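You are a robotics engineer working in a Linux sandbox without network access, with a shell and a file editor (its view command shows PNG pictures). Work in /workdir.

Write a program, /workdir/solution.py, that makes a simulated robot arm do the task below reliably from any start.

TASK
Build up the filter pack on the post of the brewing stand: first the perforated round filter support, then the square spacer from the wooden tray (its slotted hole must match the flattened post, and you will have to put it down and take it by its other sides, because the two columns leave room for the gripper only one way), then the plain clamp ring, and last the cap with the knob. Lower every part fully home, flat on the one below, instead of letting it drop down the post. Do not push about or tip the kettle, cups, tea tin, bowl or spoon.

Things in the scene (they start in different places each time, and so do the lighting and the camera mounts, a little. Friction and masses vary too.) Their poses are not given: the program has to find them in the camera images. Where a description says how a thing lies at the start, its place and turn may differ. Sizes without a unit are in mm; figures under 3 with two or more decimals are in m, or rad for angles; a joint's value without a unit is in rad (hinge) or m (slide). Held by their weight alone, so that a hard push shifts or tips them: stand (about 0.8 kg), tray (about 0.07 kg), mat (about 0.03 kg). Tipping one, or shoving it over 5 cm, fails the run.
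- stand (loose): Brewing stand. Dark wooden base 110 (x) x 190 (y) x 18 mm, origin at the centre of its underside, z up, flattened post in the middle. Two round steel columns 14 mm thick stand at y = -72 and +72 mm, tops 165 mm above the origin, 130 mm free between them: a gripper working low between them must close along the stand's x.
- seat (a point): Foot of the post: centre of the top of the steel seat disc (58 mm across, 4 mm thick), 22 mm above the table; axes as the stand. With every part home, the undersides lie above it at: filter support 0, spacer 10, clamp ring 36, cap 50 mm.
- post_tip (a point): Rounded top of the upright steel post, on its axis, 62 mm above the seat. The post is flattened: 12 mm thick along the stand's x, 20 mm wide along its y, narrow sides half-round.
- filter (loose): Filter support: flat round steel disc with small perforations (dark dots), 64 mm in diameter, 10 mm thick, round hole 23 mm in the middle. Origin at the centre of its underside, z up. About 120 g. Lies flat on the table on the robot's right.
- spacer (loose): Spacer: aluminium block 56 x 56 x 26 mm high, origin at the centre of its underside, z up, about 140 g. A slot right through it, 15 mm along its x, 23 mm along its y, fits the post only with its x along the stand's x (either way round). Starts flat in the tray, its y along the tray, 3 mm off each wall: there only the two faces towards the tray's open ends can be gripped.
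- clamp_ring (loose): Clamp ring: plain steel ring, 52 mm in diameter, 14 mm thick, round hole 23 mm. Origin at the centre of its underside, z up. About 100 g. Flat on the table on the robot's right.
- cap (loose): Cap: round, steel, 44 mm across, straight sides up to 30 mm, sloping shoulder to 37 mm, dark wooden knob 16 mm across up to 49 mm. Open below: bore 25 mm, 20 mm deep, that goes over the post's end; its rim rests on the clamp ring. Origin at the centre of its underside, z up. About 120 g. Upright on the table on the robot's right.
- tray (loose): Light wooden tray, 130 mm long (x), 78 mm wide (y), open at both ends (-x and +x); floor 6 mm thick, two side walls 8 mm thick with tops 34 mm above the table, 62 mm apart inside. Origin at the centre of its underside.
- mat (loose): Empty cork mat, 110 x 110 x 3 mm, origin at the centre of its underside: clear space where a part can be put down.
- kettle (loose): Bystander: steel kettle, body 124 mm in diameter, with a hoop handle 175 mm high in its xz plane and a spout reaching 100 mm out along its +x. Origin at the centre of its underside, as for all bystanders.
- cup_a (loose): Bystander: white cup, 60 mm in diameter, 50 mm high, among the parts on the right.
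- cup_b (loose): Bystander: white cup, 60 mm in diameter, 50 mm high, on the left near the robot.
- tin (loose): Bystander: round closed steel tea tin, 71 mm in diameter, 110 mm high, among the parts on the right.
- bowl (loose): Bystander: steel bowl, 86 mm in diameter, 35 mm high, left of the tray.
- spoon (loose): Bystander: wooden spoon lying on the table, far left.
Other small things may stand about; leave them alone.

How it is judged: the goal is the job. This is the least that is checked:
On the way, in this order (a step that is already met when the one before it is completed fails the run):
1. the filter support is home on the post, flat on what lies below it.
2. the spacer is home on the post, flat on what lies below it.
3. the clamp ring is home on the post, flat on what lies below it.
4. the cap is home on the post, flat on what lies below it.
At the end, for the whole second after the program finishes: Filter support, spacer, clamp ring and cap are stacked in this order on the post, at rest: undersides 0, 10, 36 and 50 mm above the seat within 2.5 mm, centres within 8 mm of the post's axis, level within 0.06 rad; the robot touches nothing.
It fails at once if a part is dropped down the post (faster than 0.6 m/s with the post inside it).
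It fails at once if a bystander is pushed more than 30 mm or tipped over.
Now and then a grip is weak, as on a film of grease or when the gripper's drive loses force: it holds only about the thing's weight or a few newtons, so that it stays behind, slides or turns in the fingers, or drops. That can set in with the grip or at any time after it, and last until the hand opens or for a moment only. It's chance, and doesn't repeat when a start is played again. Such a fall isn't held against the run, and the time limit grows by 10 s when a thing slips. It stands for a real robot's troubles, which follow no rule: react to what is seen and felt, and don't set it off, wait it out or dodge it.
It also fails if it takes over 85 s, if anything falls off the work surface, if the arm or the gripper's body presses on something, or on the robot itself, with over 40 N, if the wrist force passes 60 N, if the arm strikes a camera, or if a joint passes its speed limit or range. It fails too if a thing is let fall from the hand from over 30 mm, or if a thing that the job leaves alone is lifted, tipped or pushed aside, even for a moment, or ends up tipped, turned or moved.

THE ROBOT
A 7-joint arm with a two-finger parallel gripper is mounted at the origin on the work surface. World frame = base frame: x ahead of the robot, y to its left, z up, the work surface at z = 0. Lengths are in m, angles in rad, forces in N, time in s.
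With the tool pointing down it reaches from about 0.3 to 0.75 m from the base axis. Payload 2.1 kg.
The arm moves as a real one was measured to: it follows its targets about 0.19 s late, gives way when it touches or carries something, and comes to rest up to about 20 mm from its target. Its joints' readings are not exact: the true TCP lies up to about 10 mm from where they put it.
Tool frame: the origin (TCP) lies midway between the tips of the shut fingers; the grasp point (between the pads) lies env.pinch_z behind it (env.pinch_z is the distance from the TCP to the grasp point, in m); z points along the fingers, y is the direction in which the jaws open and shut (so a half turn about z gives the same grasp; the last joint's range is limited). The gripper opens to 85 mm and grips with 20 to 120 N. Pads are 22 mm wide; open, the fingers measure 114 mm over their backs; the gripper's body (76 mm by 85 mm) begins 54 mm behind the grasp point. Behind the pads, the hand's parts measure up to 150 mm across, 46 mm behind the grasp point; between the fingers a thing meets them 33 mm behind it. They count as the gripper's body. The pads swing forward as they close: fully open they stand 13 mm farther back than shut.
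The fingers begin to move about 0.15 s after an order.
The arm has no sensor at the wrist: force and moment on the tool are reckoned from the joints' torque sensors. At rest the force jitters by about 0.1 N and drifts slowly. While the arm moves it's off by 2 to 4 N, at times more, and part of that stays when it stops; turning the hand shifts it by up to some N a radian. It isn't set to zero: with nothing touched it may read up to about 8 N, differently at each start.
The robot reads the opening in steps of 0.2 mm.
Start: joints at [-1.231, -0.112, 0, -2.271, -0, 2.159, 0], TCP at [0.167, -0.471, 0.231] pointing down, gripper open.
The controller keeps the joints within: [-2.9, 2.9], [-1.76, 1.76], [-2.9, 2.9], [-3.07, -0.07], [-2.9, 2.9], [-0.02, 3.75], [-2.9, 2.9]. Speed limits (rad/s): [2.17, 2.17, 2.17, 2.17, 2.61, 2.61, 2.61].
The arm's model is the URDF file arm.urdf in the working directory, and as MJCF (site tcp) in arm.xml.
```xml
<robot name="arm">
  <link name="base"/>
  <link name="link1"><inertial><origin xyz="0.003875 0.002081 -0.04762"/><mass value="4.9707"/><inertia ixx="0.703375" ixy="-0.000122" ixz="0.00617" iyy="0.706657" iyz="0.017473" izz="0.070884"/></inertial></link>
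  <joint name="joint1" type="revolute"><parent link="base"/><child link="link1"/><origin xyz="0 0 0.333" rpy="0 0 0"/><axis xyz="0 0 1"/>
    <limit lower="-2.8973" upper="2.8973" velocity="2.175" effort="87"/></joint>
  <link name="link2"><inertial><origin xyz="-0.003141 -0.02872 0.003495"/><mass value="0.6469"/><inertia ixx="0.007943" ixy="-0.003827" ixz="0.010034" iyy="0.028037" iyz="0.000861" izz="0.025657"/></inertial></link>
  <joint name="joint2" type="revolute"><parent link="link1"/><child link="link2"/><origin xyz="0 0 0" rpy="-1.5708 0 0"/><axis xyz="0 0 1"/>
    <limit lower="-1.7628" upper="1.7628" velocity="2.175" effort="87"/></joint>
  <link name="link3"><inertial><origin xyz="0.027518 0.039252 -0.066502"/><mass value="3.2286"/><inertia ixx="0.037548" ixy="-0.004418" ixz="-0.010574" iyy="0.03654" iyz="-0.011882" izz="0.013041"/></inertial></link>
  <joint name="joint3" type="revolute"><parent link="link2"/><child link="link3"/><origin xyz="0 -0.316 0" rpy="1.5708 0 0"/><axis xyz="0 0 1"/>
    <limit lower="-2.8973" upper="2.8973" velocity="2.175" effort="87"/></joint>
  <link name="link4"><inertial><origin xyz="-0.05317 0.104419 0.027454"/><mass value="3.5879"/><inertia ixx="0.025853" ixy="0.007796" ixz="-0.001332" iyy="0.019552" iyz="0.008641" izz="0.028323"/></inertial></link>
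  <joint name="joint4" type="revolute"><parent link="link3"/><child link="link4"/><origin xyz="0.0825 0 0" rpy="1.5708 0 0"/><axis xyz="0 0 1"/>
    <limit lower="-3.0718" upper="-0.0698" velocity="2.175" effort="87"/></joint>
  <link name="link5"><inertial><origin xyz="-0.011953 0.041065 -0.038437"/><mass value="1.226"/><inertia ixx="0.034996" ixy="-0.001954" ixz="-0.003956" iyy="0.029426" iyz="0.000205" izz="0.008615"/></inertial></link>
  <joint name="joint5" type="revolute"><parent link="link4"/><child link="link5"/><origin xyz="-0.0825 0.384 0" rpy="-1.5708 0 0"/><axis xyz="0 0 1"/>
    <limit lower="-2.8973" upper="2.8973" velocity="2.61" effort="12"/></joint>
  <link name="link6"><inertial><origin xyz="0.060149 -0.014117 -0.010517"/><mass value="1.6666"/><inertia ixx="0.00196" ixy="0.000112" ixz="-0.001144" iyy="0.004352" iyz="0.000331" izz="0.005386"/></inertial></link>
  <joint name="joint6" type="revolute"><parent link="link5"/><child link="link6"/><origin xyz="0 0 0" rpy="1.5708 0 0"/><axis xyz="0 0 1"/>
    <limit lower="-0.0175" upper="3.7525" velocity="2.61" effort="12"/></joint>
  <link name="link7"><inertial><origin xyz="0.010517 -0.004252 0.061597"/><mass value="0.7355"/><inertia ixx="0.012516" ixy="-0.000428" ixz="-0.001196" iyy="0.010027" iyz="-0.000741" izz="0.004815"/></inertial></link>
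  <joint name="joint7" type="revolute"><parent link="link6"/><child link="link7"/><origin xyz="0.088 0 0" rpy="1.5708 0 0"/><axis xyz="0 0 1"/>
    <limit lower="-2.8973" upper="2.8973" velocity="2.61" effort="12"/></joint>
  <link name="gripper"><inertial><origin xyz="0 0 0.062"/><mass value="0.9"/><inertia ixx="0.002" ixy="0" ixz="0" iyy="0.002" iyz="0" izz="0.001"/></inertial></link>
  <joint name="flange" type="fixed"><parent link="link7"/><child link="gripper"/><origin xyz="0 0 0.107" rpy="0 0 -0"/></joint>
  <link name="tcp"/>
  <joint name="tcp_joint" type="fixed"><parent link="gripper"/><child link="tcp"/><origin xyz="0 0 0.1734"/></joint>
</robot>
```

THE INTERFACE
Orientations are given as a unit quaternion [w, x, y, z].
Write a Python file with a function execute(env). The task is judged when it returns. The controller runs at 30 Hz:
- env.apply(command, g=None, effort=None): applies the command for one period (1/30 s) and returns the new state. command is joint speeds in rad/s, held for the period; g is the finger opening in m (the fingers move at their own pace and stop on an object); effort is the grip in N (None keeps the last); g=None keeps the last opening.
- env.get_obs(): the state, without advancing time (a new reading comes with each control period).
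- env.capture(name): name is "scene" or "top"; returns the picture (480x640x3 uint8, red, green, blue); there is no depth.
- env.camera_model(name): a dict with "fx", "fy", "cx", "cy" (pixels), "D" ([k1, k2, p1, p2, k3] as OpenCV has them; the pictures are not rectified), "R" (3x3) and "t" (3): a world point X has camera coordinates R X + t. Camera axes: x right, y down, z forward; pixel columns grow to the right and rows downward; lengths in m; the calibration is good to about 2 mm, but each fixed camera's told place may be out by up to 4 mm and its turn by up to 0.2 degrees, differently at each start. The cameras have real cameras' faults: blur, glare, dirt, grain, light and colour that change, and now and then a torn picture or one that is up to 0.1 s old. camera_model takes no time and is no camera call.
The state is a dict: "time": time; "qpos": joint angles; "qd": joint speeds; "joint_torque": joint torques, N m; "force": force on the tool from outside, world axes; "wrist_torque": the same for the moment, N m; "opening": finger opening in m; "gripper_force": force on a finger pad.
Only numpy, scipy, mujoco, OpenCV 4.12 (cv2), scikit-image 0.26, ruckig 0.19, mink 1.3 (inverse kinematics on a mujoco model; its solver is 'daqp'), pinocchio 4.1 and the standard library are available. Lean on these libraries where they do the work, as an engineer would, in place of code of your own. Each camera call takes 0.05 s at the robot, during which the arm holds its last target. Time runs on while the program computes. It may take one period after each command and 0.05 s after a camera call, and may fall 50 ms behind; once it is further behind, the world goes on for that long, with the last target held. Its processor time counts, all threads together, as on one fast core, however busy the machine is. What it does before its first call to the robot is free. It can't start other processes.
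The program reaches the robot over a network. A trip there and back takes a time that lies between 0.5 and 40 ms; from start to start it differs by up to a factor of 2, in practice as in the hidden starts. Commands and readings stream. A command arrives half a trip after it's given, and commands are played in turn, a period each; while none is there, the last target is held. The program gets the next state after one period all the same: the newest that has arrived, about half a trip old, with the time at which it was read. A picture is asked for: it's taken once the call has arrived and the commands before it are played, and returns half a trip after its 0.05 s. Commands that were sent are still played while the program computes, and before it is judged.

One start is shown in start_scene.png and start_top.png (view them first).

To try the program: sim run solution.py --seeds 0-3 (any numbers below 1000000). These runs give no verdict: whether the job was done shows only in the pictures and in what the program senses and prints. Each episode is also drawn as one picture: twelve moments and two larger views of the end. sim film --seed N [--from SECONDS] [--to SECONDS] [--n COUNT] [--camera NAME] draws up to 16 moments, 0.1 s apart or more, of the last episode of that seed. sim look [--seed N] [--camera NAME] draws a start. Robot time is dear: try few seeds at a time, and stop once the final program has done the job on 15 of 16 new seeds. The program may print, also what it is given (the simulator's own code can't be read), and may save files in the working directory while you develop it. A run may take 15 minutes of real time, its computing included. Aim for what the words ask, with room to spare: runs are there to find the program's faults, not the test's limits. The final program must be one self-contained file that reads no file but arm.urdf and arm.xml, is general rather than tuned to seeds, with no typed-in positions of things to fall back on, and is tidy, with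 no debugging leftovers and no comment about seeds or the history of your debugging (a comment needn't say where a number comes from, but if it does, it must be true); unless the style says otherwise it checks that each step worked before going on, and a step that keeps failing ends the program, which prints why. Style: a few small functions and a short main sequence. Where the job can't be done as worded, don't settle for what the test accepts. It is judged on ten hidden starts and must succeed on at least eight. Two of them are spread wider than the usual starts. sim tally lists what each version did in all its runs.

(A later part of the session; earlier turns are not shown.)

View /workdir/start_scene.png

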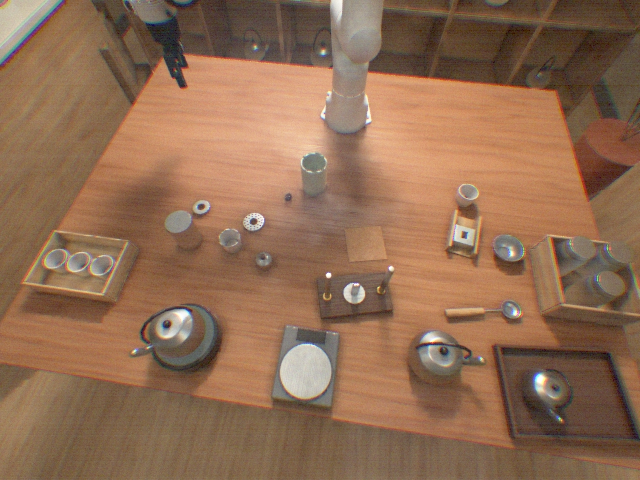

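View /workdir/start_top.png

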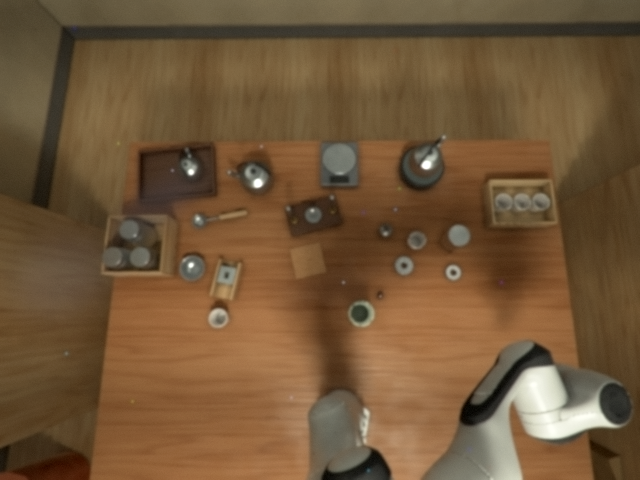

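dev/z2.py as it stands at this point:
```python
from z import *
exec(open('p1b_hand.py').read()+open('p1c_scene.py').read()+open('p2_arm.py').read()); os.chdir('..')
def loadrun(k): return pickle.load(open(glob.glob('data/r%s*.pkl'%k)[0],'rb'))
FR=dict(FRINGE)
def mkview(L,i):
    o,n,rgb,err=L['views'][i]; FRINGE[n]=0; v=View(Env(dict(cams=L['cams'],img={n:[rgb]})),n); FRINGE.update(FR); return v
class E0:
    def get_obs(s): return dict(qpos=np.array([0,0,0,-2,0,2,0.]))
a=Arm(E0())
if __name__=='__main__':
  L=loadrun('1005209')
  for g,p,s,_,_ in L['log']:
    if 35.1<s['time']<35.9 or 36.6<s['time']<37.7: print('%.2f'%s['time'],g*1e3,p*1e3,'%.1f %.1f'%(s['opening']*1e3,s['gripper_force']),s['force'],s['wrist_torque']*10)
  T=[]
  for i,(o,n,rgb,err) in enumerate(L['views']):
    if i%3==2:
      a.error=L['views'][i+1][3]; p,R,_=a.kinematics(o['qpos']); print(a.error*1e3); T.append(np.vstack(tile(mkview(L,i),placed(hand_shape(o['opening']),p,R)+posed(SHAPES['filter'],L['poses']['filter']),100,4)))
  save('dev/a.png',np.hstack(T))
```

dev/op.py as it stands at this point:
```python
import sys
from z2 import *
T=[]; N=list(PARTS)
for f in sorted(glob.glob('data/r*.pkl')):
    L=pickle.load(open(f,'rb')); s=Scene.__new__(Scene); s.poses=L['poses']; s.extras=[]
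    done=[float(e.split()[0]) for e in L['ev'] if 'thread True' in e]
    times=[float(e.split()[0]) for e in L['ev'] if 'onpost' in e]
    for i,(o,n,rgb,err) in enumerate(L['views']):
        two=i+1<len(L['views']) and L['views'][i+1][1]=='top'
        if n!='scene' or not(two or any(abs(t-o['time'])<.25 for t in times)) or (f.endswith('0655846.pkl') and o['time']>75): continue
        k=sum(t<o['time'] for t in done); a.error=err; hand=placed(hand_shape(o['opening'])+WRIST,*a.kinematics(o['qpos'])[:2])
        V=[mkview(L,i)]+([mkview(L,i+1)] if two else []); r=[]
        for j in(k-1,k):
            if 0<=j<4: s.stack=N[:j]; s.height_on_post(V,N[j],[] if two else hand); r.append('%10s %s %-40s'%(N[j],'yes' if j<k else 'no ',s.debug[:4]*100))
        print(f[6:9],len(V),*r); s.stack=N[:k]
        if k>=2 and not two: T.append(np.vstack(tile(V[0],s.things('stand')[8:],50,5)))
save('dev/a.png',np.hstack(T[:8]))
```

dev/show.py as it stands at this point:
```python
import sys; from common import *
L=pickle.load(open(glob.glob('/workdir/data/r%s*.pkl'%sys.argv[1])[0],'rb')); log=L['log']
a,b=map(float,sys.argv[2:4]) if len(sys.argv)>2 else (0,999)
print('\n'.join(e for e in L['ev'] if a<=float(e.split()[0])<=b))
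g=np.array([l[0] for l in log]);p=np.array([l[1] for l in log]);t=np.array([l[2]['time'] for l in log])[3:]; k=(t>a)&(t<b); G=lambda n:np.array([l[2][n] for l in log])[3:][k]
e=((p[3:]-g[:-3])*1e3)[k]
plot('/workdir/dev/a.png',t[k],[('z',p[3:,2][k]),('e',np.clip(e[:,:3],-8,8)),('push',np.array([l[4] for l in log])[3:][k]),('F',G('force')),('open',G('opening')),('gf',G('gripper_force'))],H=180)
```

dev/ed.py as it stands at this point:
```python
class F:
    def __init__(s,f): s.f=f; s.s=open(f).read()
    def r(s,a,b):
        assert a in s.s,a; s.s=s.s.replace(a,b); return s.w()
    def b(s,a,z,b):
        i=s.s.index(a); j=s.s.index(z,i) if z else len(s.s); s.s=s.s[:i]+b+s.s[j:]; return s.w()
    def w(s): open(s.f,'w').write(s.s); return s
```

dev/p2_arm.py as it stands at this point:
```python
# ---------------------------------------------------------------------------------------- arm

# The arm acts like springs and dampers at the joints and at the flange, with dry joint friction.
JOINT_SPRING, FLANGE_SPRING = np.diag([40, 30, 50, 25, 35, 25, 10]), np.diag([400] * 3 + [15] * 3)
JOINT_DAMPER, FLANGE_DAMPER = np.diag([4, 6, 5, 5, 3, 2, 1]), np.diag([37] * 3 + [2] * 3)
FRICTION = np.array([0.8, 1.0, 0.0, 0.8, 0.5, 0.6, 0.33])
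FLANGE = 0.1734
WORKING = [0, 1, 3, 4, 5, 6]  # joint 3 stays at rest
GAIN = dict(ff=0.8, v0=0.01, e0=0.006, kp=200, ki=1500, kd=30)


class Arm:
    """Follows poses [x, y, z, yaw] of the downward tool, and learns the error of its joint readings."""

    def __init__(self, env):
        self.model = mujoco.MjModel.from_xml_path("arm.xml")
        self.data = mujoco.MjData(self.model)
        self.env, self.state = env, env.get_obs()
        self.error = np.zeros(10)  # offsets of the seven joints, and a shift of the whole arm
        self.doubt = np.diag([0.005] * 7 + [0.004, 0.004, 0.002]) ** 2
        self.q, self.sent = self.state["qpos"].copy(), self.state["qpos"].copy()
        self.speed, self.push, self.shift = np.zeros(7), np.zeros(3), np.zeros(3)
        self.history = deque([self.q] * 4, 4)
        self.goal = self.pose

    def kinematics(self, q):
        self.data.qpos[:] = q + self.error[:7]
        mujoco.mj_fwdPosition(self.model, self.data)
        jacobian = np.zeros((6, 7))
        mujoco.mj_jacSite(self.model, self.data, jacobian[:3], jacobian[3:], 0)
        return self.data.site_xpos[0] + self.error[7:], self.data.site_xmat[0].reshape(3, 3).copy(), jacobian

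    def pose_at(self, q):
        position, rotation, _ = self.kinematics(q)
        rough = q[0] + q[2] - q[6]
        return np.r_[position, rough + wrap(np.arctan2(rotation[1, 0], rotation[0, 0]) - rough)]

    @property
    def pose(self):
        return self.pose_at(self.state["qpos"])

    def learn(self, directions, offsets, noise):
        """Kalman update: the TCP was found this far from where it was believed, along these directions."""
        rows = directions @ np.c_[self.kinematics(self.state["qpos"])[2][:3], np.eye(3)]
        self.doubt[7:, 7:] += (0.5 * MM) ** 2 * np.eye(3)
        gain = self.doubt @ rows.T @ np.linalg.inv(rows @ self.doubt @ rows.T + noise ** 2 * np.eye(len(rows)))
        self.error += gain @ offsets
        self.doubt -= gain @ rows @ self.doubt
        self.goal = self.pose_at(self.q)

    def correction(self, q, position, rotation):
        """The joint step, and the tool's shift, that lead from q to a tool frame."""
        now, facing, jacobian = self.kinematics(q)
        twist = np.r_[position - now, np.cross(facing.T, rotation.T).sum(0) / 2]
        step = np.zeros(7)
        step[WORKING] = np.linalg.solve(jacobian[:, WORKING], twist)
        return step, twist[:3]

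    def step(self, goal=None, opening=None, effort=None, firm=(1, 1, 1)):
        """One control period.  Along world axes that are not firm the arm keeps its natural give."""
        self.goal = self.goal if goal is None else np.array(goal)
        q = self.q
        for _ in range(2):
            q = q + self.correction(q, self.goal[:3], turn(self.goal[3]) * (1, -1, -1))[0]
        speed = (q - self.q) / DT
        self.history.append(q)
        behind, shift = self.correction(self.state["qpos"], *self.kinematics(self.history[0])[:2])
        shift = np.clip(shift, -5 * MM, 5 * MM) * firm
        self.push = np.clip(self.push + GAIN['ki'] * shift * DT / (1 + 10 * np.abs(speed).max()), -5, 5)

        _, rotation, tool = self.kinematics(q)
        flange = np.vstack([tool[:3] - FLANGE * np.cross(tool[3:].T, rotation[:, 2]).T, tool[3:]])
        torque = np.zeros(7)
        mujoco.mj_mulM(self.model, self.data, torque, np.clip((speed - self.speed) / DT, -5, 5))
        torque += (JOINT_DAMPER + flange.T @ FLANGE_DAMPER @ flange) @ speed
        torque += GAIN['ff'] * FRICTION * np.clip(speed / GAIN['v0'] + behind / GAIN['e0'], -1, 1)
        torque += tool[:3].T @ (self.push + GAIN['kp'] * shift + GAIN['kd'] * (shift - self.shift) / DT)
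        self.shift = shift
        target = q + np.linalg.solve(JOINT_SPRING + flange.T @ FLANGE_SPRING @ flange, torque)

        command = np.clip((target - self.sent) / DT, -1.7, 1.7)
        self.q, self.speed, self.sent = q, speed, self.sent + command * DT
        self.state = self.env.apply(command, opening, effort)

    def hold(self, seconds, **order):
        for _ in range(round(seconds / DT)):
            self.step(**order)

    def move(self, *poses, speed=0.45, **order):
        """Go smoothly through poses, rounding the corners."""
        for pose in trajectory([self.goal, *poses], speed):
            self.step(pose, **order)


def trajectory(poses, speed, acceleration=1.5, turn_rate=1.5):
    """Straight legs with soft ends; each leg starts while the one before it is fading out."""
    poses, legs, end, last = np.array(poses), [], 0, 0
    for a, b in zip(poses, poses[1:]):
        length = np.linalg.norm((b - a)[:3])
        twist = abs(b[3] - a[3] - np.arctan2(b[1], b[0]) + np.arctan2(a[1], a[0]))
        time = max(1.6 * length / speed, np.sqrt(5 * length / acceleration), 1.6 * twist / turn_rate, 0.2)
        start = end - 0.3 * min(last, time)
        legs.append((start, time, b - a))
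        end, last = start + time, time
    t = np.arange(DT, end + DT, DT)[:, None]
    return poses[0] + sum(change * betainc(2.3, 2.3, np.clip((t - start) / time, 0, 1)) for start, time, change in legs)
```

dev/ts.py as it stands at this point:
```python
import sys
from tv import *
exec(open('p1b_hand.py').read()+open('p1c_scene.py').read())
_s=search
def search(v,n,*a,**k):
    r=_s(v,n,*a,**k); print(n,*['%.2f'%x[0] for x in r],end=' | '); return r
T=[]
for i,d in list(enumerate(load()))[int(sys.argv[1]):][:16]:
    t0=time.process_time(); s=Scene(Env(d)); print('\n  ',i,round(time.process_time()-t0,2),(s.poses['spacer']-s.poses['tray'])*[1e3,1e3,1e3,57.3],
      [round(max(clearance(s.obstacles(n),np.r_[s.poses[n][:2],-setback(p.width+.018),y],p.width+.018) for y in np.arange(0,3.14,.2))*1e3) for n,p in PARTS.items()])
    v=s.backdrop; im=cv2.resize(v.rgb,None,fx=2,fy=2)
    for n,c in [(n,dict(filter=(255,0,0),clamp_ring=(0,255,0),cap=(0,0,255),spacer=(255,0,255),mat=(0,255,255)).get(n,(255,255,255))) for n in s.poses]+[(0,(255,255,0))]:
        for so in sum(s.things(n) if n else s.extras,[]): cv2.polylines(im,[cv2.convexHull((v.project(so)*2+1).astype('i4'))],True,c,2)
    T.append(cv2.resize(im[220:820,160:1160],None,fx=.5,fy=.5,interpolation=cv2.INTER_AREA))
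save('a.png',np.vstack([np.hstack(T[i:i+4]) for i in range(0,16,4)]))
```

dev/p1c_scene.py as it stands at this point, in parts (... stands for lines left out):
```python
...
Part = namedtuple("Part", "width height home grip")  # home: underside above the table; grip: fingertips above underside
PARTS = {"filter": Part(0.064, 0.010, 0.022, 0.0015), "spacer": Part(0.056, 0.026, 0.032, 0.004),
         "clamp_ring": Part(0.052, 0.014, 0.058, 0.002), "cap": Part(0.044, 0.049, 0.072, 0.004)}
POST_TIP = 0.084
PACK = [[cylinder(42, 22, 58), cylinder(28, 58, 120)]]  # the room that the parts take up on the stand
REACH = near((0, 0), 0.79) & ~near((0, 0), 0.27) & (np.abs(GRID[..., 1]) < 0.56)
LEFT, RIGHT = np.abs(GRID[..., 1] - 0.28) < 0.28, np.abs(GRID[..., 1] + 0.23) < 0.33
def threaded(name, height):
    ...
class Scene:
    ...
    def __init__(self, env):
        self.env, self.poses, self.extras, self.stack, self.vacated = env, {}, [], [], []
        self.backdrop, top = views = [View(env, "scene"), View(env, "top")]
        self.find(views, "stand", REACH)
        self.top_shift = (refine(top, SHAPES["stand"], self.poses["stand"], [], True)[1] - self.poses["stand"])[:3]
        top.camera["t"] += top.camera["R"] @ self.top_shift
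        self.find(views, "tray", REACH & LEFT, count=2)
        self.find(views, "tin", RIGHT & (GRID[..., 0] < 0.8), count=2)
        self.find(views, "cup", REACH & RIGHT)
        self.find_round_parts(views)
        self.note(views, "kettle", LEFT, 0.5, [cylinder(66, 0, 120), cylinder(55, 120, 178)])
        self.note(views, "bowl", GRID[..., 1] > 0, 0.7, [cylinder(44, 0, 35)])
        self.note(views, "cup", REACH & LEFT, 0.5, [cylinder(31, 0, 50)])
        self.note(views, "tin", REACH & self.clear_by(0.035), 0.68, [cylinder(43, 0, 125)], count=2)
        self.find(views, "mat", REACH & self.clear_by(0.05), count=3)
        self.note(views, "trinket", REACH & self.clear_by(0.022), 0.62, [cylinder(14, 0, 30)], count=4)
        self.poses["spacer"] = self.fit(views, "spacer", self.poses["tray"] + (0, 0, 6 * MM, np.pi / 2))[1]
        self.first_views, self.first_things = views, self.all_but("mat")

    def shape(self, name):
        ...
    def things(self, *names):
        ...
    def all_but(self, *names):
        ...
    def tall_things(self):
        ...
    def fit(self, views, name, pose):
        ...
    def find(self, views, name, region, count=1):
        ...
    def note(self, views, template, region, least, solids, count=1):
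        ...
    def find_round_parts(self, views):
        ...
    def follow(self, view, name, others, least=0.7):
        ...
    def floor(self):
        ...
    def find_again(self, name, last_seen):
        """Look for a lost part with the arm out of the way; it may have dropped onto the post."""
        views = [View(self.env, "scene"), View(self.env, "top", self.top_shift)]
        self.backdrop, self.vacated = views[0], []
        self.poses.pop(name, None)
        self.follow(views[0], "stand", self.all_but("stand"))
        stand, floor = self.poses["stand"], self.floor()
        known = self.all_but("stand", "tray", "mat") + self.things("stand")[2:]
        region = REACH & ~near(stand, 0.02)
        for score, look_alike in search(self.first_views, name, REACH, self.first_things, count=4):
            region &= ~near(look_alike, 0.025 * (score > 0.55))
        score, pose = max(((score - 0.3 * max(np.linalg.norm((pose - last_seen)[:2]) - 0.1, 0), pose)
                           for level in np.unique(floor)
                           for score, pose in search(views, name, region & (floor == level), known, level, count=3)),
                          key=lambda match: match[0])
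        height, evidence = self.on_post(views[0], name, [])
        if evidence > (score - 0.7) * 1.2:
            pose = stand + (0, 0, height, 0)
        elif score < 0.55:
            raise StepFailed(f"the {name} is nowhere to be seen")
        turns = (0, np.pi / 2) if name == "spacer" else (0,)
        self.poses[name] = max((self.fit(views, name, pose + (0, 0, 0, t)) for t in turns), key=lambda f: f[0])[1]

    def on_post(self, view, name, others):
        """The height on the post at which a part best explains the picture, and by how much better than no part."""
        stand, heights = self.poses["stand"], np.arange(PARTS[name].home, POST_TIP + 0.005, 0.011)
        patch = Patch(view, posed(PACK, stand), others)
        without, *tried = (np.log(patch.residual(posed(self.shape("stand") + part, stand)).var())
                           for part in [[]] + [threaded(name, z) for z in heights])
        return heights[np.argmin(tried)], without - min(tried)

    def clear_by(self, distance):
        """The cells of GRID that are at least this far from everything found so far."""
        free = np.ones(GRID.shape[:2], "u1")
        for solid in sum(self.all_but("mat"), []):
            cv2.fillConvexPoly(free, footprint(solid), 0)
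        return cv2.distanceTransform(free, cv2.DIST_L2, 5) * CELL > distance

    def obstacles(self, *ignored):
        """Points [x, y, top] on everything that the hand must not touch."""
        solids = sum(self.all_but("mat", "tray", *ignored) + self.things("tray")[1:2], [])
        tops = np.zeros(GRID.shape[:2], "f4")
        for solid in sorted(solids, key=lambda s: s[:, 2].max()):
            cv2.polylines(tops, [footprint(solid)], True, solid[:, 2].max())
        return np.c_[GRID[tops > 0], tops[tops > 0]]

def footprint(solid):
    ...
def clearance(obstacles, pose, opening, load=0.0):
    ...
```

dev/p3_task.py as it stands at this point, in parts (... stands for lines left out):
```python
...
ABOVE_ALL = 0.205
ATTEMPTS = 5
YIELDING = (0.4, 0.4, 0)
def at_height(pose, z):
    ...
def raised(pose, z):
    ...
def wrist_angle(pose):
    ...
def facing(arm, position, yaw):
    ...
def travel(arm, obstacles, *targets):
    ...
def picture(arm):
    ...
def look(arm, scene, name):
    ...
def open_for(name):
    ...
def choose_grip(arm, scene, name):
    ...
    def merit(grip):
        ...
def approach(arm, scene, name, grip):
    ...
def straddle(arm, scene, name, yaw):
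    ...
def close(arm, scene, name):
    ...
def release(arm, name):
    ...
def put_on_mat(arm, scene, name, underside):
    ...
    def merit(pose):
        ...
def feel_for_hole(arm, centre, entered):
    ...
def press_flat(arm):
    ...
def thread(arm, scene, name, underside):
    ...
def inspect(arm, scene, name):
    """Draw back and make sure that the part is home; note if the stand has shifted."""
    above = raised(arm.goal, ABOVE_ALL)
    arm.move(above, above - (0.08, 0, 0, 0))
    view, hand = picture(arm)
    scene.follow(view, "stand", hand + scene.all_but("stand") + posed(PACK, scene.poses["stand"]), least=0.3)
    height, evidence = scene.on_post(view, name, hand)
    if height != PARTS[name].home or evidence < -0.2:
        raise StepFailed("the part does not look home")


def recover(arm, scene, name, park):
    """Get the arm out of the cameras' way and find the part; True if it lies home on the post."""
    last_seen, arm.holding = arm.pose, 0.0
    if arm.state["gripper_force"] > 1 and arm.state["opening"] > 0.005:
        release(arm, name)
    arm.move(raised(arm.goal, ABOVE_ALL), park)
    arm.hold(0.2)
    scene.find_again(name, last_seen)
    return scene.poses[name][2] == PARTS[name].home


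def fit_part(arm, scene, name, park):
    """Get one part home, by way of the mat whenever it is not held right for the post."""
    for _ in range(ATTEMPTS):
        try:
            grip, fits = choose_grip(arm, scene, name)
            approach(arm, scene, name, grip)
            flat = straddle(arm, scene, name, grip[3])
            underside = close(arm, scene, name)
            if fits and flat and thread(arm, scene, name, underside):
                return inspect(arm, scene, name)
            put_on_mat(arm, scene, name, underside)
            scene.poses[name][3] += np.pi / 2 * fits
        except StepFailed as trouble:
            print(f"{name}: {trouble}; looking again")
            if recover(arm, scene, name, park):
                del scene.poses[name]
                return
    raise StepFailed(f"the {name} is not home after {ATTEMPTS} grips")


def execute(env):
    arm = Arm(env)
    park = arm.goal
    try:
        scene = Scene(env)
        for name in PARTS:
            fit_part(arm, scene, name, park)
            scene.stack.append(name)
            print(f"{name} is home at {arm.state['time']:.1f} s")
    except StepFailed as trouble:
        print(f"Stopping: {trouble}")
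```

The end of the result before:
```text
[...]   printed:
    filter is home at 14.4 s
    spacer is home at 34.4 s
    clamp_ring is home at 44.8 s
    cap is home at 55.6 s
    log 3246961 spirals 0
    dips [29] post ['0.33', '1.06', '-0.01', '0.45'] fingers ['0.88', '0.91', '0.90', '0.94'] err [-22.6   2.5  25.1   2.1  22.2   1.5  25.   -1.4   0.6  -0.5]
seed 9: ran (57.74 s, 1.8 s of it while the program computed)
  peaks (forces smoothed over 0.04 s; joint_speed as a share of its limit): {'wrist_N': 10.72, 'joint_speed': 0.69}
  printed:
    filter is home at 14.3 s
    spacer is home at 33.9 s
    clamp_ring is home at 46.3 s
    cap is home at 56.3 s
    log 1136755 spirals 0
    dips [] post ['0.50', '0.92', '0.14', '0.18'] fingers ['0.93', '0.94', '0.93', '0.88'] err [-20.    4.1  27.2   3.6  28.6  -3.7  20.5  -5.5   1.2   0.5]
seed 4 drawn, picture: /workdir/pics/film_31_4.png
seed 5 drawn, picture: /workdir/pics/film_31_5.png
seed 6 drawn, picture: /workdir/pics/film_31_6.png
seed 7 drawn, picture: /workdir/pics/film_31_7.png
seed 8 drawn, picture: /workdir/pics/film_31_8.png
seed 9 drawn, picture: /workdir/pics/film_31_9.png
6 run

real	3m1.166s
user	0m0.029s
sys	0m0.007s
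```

```bash
cd /workdir/dev; cat > op.py <<'E'
import sys
from z2 import *
N=list(PARTS); C=[]
for f in sorted(glob.glob('data/r*.pkl')):
    L=pickle.load(open(f,'rb'))
    done=[float(e.split()[0]) for e in L['ev'] if 'thread True' in e]
    times=[float(e.split()[0]) for e in L['ev'] if 'onpost' in e]
    for i,(o,n,rgb,err) in enumerate(L['views']):
        two=i+1<len(L['views']) and L['views'][i+1][1]=='top'
        if n!='scene' or not(two or any(abs(t-o['time'])<.25 for t in times)) or (f.endswith('0655846.pkl') and o['time']>75): continue
        k=sum(t<o['time'] for t in done); a.error=err; hand=placed(hand_shape(o['opening'])+WRIST,*a.kinematics(o['qpos'])[:2])
        if not any(c[:3]==(f[6:9],k,two) for c in C): C.append((f[6:9],k,two,mkview(L,i),[] if two else hand,L['poses']))
def table():
  R={}
  for f,k,two,v,hand,poses in C:
    s=Scene.__new__(Scene); s.poses=poses; s.extras=[]
    for j in(k-1,k):
        if 0<=j<4: s.stack=N[:j]; h,e=s.on_post(v,N[j],hand); R.setdefault((N[j],j<k),[]).append((round(e*100),'*' if j<k and h!=PARTS[N[j]].home else ''))
  for k in sorted(R): print(k,*['%d%s'%x for x in sorted(R[k])])
if __name__=='__main__':
  table(); T=[]
  for f,k,two,v,hand,poses in C:
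    if (f,k) in(('413',0),('413',1),('474',3),('474',4),('002',3),('002',4),('324',3),('151',4)) and (not two or k==0):
        s=Scene.__new__(Scene); s.poses=poses; s.stack=N[:k]; T.append(np.vstack(tile(v,s.things('stand')[-4:] if k else s.things('stand')[3::4],50,5)))
  save('dev/a.png',np.hstack(T[:8]))
E
python op.py; python show.py 413 10 16 ; python op.py >/dev/null
```

View /workdir/dev/a.png

```text
('cap', False) -109 -80 -64 -59 -59 -56 -52 -42 -27 -25 -13
('cap', True) -22 -20 3 8 8 10 18 27 45
('clamp_ring', False) -39 -31 -25 -23 -22 -21 -17 -10 -5
('clamp_ring', True) -1 0 3 5 7 7 8 14 17 22 42
('filter', False) -119 -116 -100 -96 -88 -85 -83 -80 -51 -49 -48
('filter', True) 32 32 33 34 35 36 36 41* 45 46* 50 51 53 55
('spacer', False) -91 -83 -77 -75 -74 -70 -69 -67 -62 -51 -50 -36 -29 -25
('spacer', True) 67 92 98 101 106 121 124 127 147
10.9 lower False [  623.     29.8    72.  -1869.9] floor 72.4 dev [ 0.9 -2.8  6.6 -6.8]
11.6 lower False [  621.7    30.5    30.4 -1869.5] floor 30.4 dev [-0.5 -2.1  7.5 -6.5]
12.1 lower True [  622.2    31.3    18.4 -1868.6] floor 15.4 dev [-0.  -1.3  8.7 -5.6]
12.5 == thread True open 82.1
14.2 refine 8 0.73 [-1.   2.1  0.  -1.3]
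14.2 onpost filter 0.033 0.56
```

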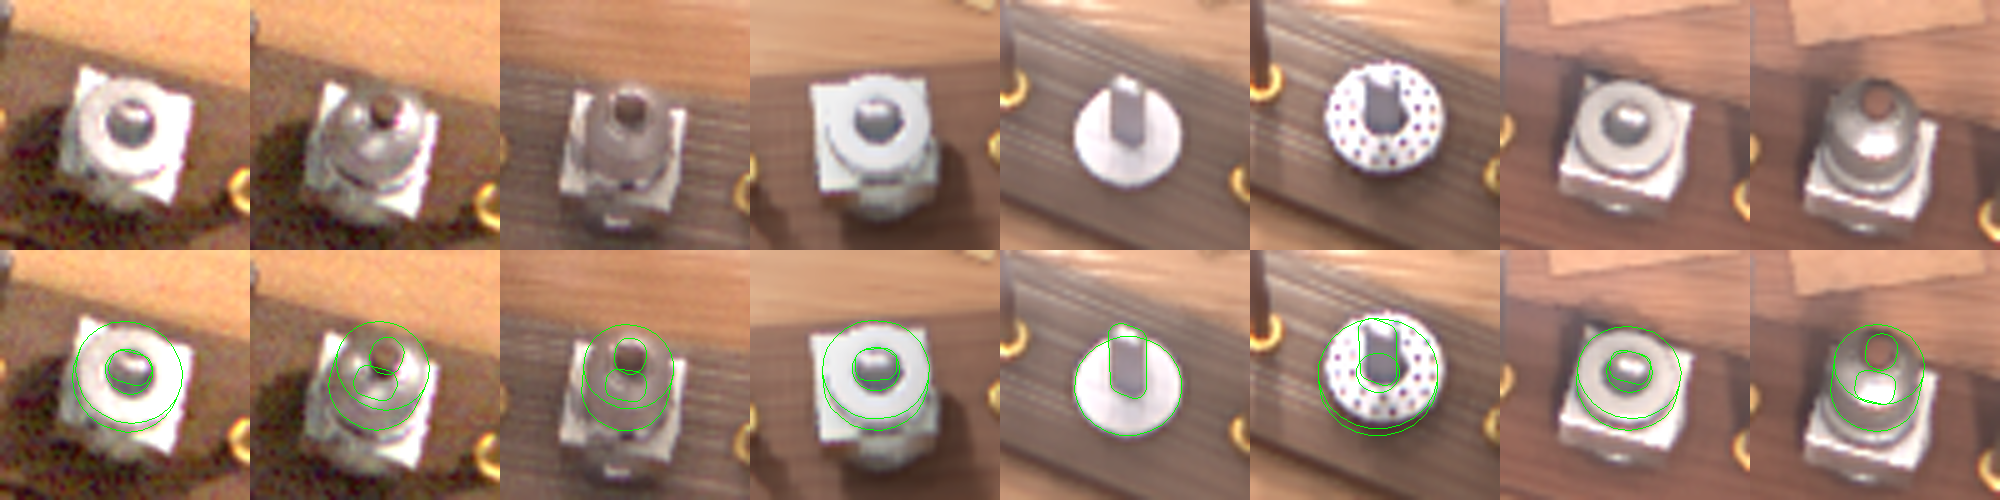

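```bash
cd /workdir/dev; cat > fk.py <<'E'
from z2 import *
M=[];T=[]
for f in sorted(glob.glob('data/r*.pkl')):
    L=pickle.load(open(f,'rb')); s=Scene.__new__(Scene); s.poses=L['poses']; s.extras=[]; s.stack=[]
    times=[float(e.split()[0]) for e in L['ev'] if 'fingers' in e]; b=mkview(L,0); m=[]
    for i,(o,n,rgb,err) in enumerate(L['views']):
        if n=='top': b=mkview(L,i-1)
        if n!='scene' or not any(abs(t-o['time'])<.25 for t in times) or o['time']>70 or o['gripper_force']>1: continue
        a.error=L['views'][-1][3]; p,R,_=a.kinematics(o['qpos']); v=mkview(L,i)
        if p[1]>.45: continue
        q,D,x=find_fingers(v,b,p,R,o['opening'],s.tall_things()); a.state=o; S=a.sensitivity()
        y=x+D@S@(a.error-np.r_[JOINT_OFFSETS,0,0,0]); m.append((p,D,y,S,v.centre))
        print(f[6:9],p*1e3,'%.1f %.2f'%(a.pose[3],q),y[:2]@D[:2,:3]*1e3,y[2:]*1e3)
        if len(m)==1: T.append(tile(v,placed(hand_shape(o['opening']),p+x[:2]@D[:2,:3],cv2.Rodrigues(x[2:]@D[2:,3:]*400)[0]@R),90,4)[1])
    M.append(m)
pickle.dump(M,open('data/M.pk','wb')); save('dev/a.png',np.vstack([np.hstack(T[:5]),np.hstack(T[5:10])]))
E
python fk.py; python show.py 413 0 8 | head -5; python fk.py >/dev/null
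```

View /workdir/dev/a.png

```text
002 [ 675.3 -241.    79.5] -0.4 0.93 [-0.6 -2.6  1.2] [1.2 0.1]
002 [ 674.1 -236.7   79.4] -0.4 0.93 [-0.8 -2.2  1.1] [1.  0.3]
002 [389.6 360.7  88.2] 1.0 0.93 [-4.1 -3.9  1.6] [0.3 1.3]
002 [ 484.3 -346.5   83.8] 0.6 0.90 [-1.7 -4.   3.2] [ 0.2 -0. ]
002 [ 521.6 -246.3   85.4] 0.6 0.89 [-2.4 -3.   2.6] [-0.7  0.2]
059 [ 643.3 -189.6   79.3] -0.1 0.92 [-2.   1.6  0.4] [ 0.3 -0.5]
059 [496.1 241.9  88.4] 1.1 0.93 [-3.7 -1.7  2. ] [0.6 1.7]
059 [471.1  92.3  85. ] -1.3 0.94 [-2.4 -0.   1.7] [ 0.3 -0. ]
059 [ 370.1 -269.4   83.6] -1.7 0.93 [-1.1 -0.1  1. ] [ 0.4 -0.2]
065 [448.3 -94.1  78.5] 1.3 0.92 [-5.8 -0.3  3.9] [-0.5 -0.4]
065 [518.4 104.1  82. ] 0.3 0.94 [-6.2 -0.5  3.6] [-0.   0.1]
065 [621.  297.1  87.8] 1.5 0.93 [-6.8  1.4  3.5] [0.8 0.6]
065 [518.3  99.8  84.2] 1.0 0.67 [-8.4 -2.   4.8] [ 3.2 -1.5]
065 [517.1 100.5 123.4] 1.0 0.74 [-6.8 -2.3  4.1] [0.5 0.3]
065 [ 502.4 -269.1   83.4] 1.6 0.91 [-5.8 -1.   3.9] [ 0.4 -0.9]
100 [ 654.  -258.2   79.6] -0.8 0.94 [-4.3  1.2  1.4] [ 0.9 -0.8]
100 [447.8 209.1  88.9] 0.8 0.91 [-3.4 -0.4  2.4] [-0.1  1.1]
100 [464.3  22.   85. ] 1.5 0.93 [-3.7  0.9  2.5] [-0.4  0.3]
100 [ 478.4 -228.9   83.4] 0.1 0.95 [-4.2  1.1  2.4] [-0.2 -0.8]
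100 [ 407.1 -127.5   85.1] 1.0 0.93 [-3.   0.8  2.1] [ 0.2 -0. ]
113 [ 509.7 -324.4   78.8] -1.4 0.92 [-3.2  1.3  1.3] [ 0.6 -0.3]
113 [542.5 392.1  87.9] -1.0 0.92 [-4.7  2.4  3.8] [0.2 0.1]
113 [ 527.4 -442.    83.4] 0.6 0.93 [-4.1  3.6  0. ] [ 0.1 -0.9]
113 [ 485.6 -157.3   85.5] 1.6 0.88 [-3.3  2.3  1.5] [-0.8  0.5]
151 [ 465.9 -256.3   78.1] 0.8 0.96 [ 0.3 -1.7  0.5] [0.6 0.3]
151 [467.2 367.3  87.3] 1.4 0.94 [-2.3  0.6  1.7] [-0.   0.8]
151 [ 455.9 -348.3   83.3] 0.8 0.95 [-0.2 -0.6  0.4] [ 0.4 -0.2]
151 [ 567.5 -372.2   85.5] -0.5 0.95 [-0.2 -0.1  0.2] [ 0.5 -0.5]
182 [ 533.3 -418.7   78.5] -1.8 0.93 [-3.   3.8 -0.6] [1.3 0.3]
182 [488.4 323.2  86.8] 0.7 0.93 [-3.8  2.   3.2] [-0.2  0.8]
182 [568.5 134.6  83.8] -1.9 0.73 [-4.4  2.8  2.7] [ 0.4 -0.1]
182 [ 466.6 -125.7   82.6] -0.5 0.93 [-3.5  4.   1.4] [-0.7 -0.4]
182 [ 539.9 -316.8   85.2] -0.3 0.83 [-3.2  4.8 -0.5] [-1.3 -0.1]
247 [ 555.8 -263.7   78.7] -1.2 0.93 [-0.9 -3.3  1.9] [ 0.3 -0. ]
247 [597.5 264.8  87.4] -1.7 0.95 [-3.4 -2.6  0.9] [0.1 0.8]
247 [394.3 191.9  83.5] -0.3 0.88 [-2.1 -3.5  0.9] [0.  0.4]
247 [ 458.7 -358.3   83. ] -1.8 0.94 [-0.1 -2.8  1.6] [1.  0.4]
247 [ 661.8 -184.9   85.2] -1.4 0.93 [-0.1 -1.2  0.4] [-0.1  0.2]
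324 [ 545.6 -224.8   78.8] -1.3 0.88 [-0.5 -2.8  1.4] [-0.9  0.9]
324 [424.3 281.   88. ] -1.4 0.91 [ 0.5  0.5 -0.2] [-0.7  0.1]
324 [444.  -62.4  82.7] -1.6 0.90 [ 0.  -0.1  0. ] [0.  0.1]
324 [ 391.7 -286.2   85.4] -2.0 0.94 [ 0.2 -1.8  0.7] [0.5 0.3]
413 [ 353.4 -393.9   78. ] -1.7 0.95 [-5.7 -2.1  6. ] [0.5 0. ]
474 [ 406.1 -451.    78.9] -1.3 0.93 [-6.2  2.7  2.9] [0.3 0.4]
474 [390.5 298.6  88.1] -1.6 0.93 [-4.5  3.2  4.6] [-0.6  0.5]
474 [398.1 294.3  87.7] 1.6 0.93 [-4.4  2.4  4.2] [-0.4  0.4]
474 [ 476.3 -190.7   82.8] 0.3 0.91 [-6.5  4.   3. ] [-0.9 -0.9]
474 [ 584.9 -290.4   85.3] 1.6 0.93 [-6.2  3.5  1.6] [ 0.9 -0.2]
3.6 fingers 0.97
3.6 learn True [-0.5  8.3  0.8  0. ]
3.7 refine 8 0.88 [-0.1 -0.   0.  -2.2]
3.7 refine 3 0.84 [-0.1  0.1  0.   0. ]
5.1 lower True [  364.1  -388.6    -9.  -1701.2] floor -25.2 dev [ 0.6 -0.   8.4  0.5]
```

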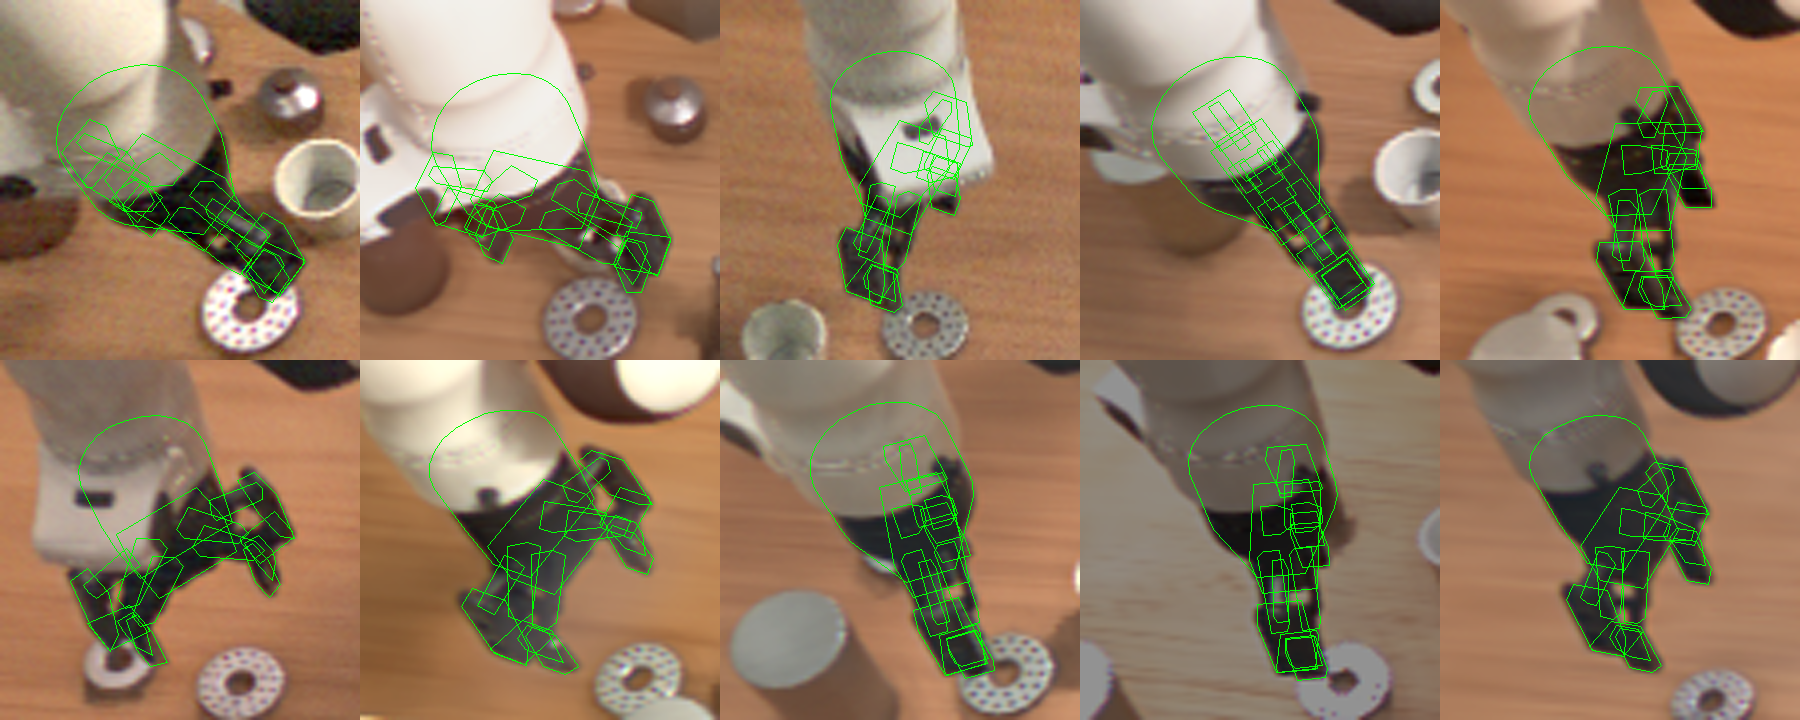

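```bash
cd /workdir/dev; cat > fk2.py <<'E'
from z2 import *
from scipy.optimize import minimize
M=pickle.load(open('data/M.pk','rb')); runs=[]
for m,f in zip(M,sorted(glob.glob('data/r*.pkl'))):
    L=pickle.load(open(f,'rb')); H=[];y=[];kind=[]
    def cam(p): d=p-[.55,0,0]; return np.array([[-d[1],d[0],0,0,0,0],[0,d[1],0,0,0,0],[d[0],0,0,0,0,0]]).T
    for p,D,yy,S,c in m: H+=list(D@np.c_[S,cam(p)]); y+=list(yy); kind+=[0,0,1,1]
    ev=L['ev']
    for e,n in zip(ev,ev[1:]):
        if 'lower True' in e and 'learn True' in n:
            t=float(e.split()[0])-.05; o=min(L['log'],key=lambda l:abs(l[2]['time']-t))[2]; a.state=o; a.error=np.r_[JOINT_OFFSETS,0,0,0]
            z=min(L['log'],key=lambda l:abs(l[2]['time']-t))[1][2]+setback(o['opening'])+float(n.split('[')[1][:-1])*1e-3; z=min((0,.003,.006),key=lambda k:abs(k-z))
            H.append(np.r_[a.sensitivity()[2],0,0,0]); y.append(z-a.pose[2]-setback(o['opening'])); kind.append(2)
    runs.append((np.array(H),np.array(y),np.array(kind))); 
    cl=[min(L['log'],key=lambda l:abs(l[2]['time']-float(e.split()[0])+.35)) for e in ev if '== close' in e]
    print(f[6:9],'dz',np.array(y)[np.array(kind)==2]*1e3,'across at close',np.array([((l[1]-l[0])[:3]@turn(l[0][3]))[0] for l in cl])*1e3)
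def nll(x,pr=0):
    s=np.exp(x); P=np.diag(np.r_[[s[0]]*4,[s[1]]*3,s[2],s[2],s[3],s[4],s[5],s[5]]**2); A=np.diag(1/np.r_[[.01]*7,.001,.001,.001,[1e-4]*3]**2); b=0; c=0
    for H,y,k in runs:
        C=H@P@H.T+np.diag(s[6:9][k]**2); W=np.linalg.inv(C); A=A+H.T@W@H; b=b+H.T@W@y; c+=y@W@y+np.linalg.slogdet(C)[1]
    mu=np.linalg.solve(A,b)
    if pr: print(s*1e3,mu*1e3,np.sqrt(np.diag(np.linalg.inv(A)))*1e3)
    return c-mu@b+np.linalg.slogdet(A)[1]
nll(minimize(nll,np.log([.002]*9)).x,1)
E
python fk2.py; python show.py 413 4 13
```

View /workdir/dev/a.png

```text
002 dz [-0.2  0.   0.6  0.6  0.4  0.5] across at close [ 0.6  0.4 -0.   0.3  0.1 -0.4]
059 dz [-0.   0.3  0.6  0.4] across at close [ 0.4 -0.8  0.6  0.1]
065 dz [0.5 0.3 0.5 0.7 0.1] across at close [-0.2  0.6  0.4 -0.6 -0.3]
100 dz [-0.   0.5  0.7  0.4  0.4] across at close []
113 dz [0.2 0.3 0.5 0.4 0.4] across at close [ 0.5 -0.3  0.3 -0.2 -0.2]
151 dz [0.2 0.6 0.4 0.3 0.1] across at close [ 0.2  0.1  0.2 -0.3 -0.5]
182 dz [0.2 0.3 0.6 0.1 0.1] across at close [ 0.5 -0.3  0.5 -0.4 -0.8]
247 dz [-0.   0.5  0.4  0.2 -0. ] across at close [ 0.3 -0.3 -0.4  0.1  0.3]
324 dz [-0.1  0.2  0.3  0.1  0.2] across at close [ 0.1  0.5  0.4 -0.3 -0.4]
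413 dz [0.2] across at close [0.6]
474 dz [0.2 0.3 0.4 0.5 0.6 0.2] across at close [ 0.6  0.6 -0.4 -0.  -0.3 -0.1]
[0.  0.  3.2 0.1 2.1 3.  0.8 0.6 0.2] [ 18.3   2.8 -15.8   4.    3.1  -5.3  -2.6  -2.2  -0.7   1.1   0.    0.    0. ] [4.9 1.2 4.7 2.3 3.9 2.9 4.1 0.7 0.7 0.2 0.1 0.1 0.1]
5.1 lower True [  364.1  -388.6    -9.  -1701.2] floor -25.2 dev [ 0.6 -0.   8.4  0.5]
5.1 learn True [-2.8]
5.9 == straddle True open 82.1
6.6 == close 0.00360078687086176 open 61.6
10.9 lower False [  623.     29.8    72.  -1869.9] floor 72.4 dev [ 0.9 -2.8  6.6 -6.8]
11.6 lower False [  621.7    30.5    30.4 -1869.5] floor 30.4 dev [-0.5 -2.1  7.5 -6.5]
12.1 lower True [  622.2    31.3    18.4 -1868.6] floor 15.4 dev [-0.  -1.3  8.7 -5.6]
12.5 == thread True open 82.1
```

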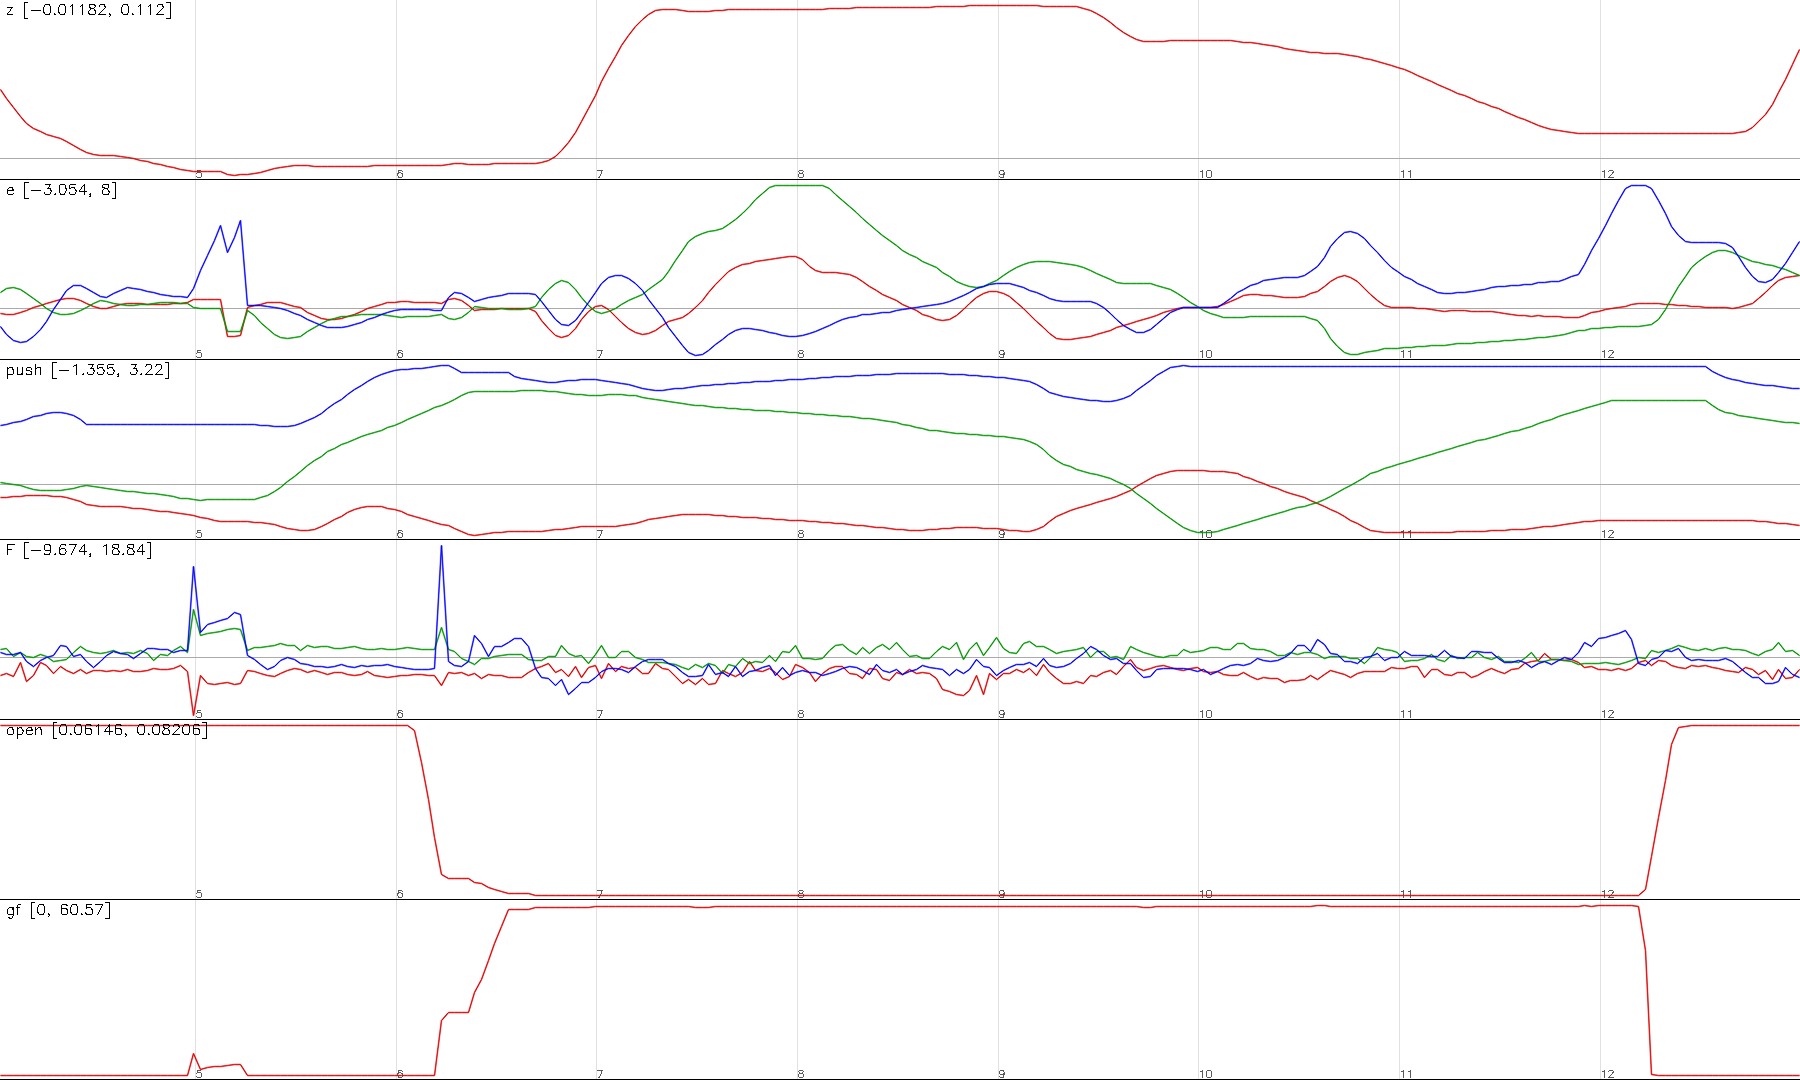

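```bash
cd /workdir/dev; python - <<'E'
from ed import F
a=F('p2_arm.py')
a.b("JOINT_OFFSETS = ","FLANGE = ","""# Offsets of the seven joint readings and a shift of the whole arm against the scene camera.
USUAL_ERROR = np.array([-5, 4.8, 12.5, 4, 28, -7.3, 17.4, -2.2, -0.7, 1.1]) * 1e-3
ERROR_SPREAD = np.array([1.5, 1.5, 1.5, 1.5, 3, 3, 10, 5, 5, 2.5]) * 1e-3
""")
a.b("        self.error = ","        self.q, self.sent","        self.error, self.doubt = USUAL_ERROR.copy(), np.diag(ERROR_SPREAD ** 2)\n")
a.b("        self.push = np.clip","\n        _, rotation, tool","""        drift = GAIN_I * np.tanh(shift / MM) * np.floor(firm) / (1 + 10 * np.abs(speed).max())
        self.push = np.clip(self.push + drift * DT, -5, 5)
""")
a.r("FLANGE = ","TOP_SPEED = np.array([1.8] * 4 + [2.1] * 3)\nFLANGE = ") if 'TOP_SPEED =' not in a.s else 0
s=F('p1c_scene.py')
s.b("    def on_post","    def clear_by",'''    def on_post(self, view, name, others):
        """Whether a part looks home or perched on the post's tip, and how much more so than before it was fetched."""
        def evidence(picture, covered):
            patch = Patch(picture, posed(PACK, stand), covered)
            without, *tried = (np.log(patch.residual(posed(self.shape("stand") + part, stand)).var())
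                               for part in [[]] + [threaded(name, z) for z in heights])
            return without - np.array(tried)

        stand, heights = self.poses["stand"], (PARTS[name].home, POST_TIP)
        now = evidence(view, others)
        return heights[now.argmax()], (now - evidence(*self.before))[now.argmax()]

    def accept(self, name, view, others):
        """Count a part as home, and keep the picture to compare the next one with."""
        self.stack.append(name)
        self.before = view, others

''')
s.r("        self.first_views,","        self.before = self.backdrop, []\n        self.first_views,")
s.b("        if evidence > (score","        elif score","""        if evidence > max(0.08, score - 0.55):
            if height == PARTS[name].home:
                return self.accept(name, views[0], [])
            pose = stand + (0, 0, height, 0)
""")
t=F('p3_task.py')
t.r('''evidence < -0.2:
        raise StepFailed("the part does not look home")
''','''evidence < 0.03:
        raise StepFailed("the part does not look home")
    scene.accept(name, view, hand)
''')
t.r("find the part; True if it lies home on the post.","find the part.").r("    return scene.poses[name][2] == PARTS[name].home\n","")
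t.r("""            if recover(arm, scene, name, park):
                del scene.poses[name]
""","""            recover(arm, scene, name, park)
            if name in scene.stack:
""").r("            scene.stack.append(name)\n","")
F('op.py').r("s.stack=N[:j]; h","s.stack=N[:j]; s.before=[c[3:5] for c in C if c[:2]==(f,j)][0]; h").b("  table(); T",None,"""  table()
  for f,k,two,v,hand,poses in C:
    if k in(1,2) and not two:
        n=N[k-1]; p=poses['stand']+(0,0,PARTS[n].home,0); q,r=refine(v,SHAPES[n],p,posed([[post(22)]],poses['stand']),k==2); print(f,n,(r-p)*1e3)
""")
E
python op.py | sort -k2,2; grep -n "^GRIP\|^PRESS\|^TOP" p2_arm.py
```

```text
('cap', False) -4 0 0 0 0 0 0 0 0 0 2
('clamp_ring', False) 0 0 0 0 0 0 0 0 0
('filter', False) 0 0 0 0 0 0 0 0 0 0 0
('spacer', False) -6 -4 -1 0 0 0 0 0 0 0 0 0 0 0
('cap', True) 16 20 22 60 82 89 91 104 135
('clamp_ring', True) 5 13 15 21 31 31 32 33 38 54 81
('filter', True) 84 85 86 119 125 126 127 133 134 138 151 154 168 172
('spacer', True) 103 152 161 173 174 175 195 216 217
002 filter [0.3 1.7 0.  0. ]
059 filter [ 2.6 -0.6  0.   0. ]
065 filter [ 1.8 -1.3  0.   0. ]
113 filter [1.8 0.6 0.  0. ]
151 filter [1.  0.3 0.  0. ]
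182 filter [ 0.4 -2.3  0.   0. ]
247 filter [ 1.4 -0.5  0.   0. ]
324 filter [2.9 1.9 0.  0. ]
413 filter [-3.5  3.5  0.   0. ]
474 filter [0.6 1.7 0.  0. ]
002 spacer [ 2.1  0.6  0.  -8.2]
059 spacer [  1.8   1.4   0.  -10.8]
065 spacer [ 1.3 -1.4  0.  -8.5]
113 spacer [1.8 0.  0.  4.6]
151 spacer [ 0.7 -0.2  0.   3. ]
182 spacer [  1.7  -0.5   0.  -15.1]
247 spacer [ 0.7  1.3  0.  -7.6]
324 spacer [ 2.1 -0.3  0.   4.7]
474 spacer [ 2.4  0.5  0.  17.3]
7:GRIP_FORCE = 55
8:PRESS = 0.008  # how far the goal runs into a contact before it counts as one
12:TOP_SPEED = np.array([1.8] * 4 + [2.1] * 3)
```

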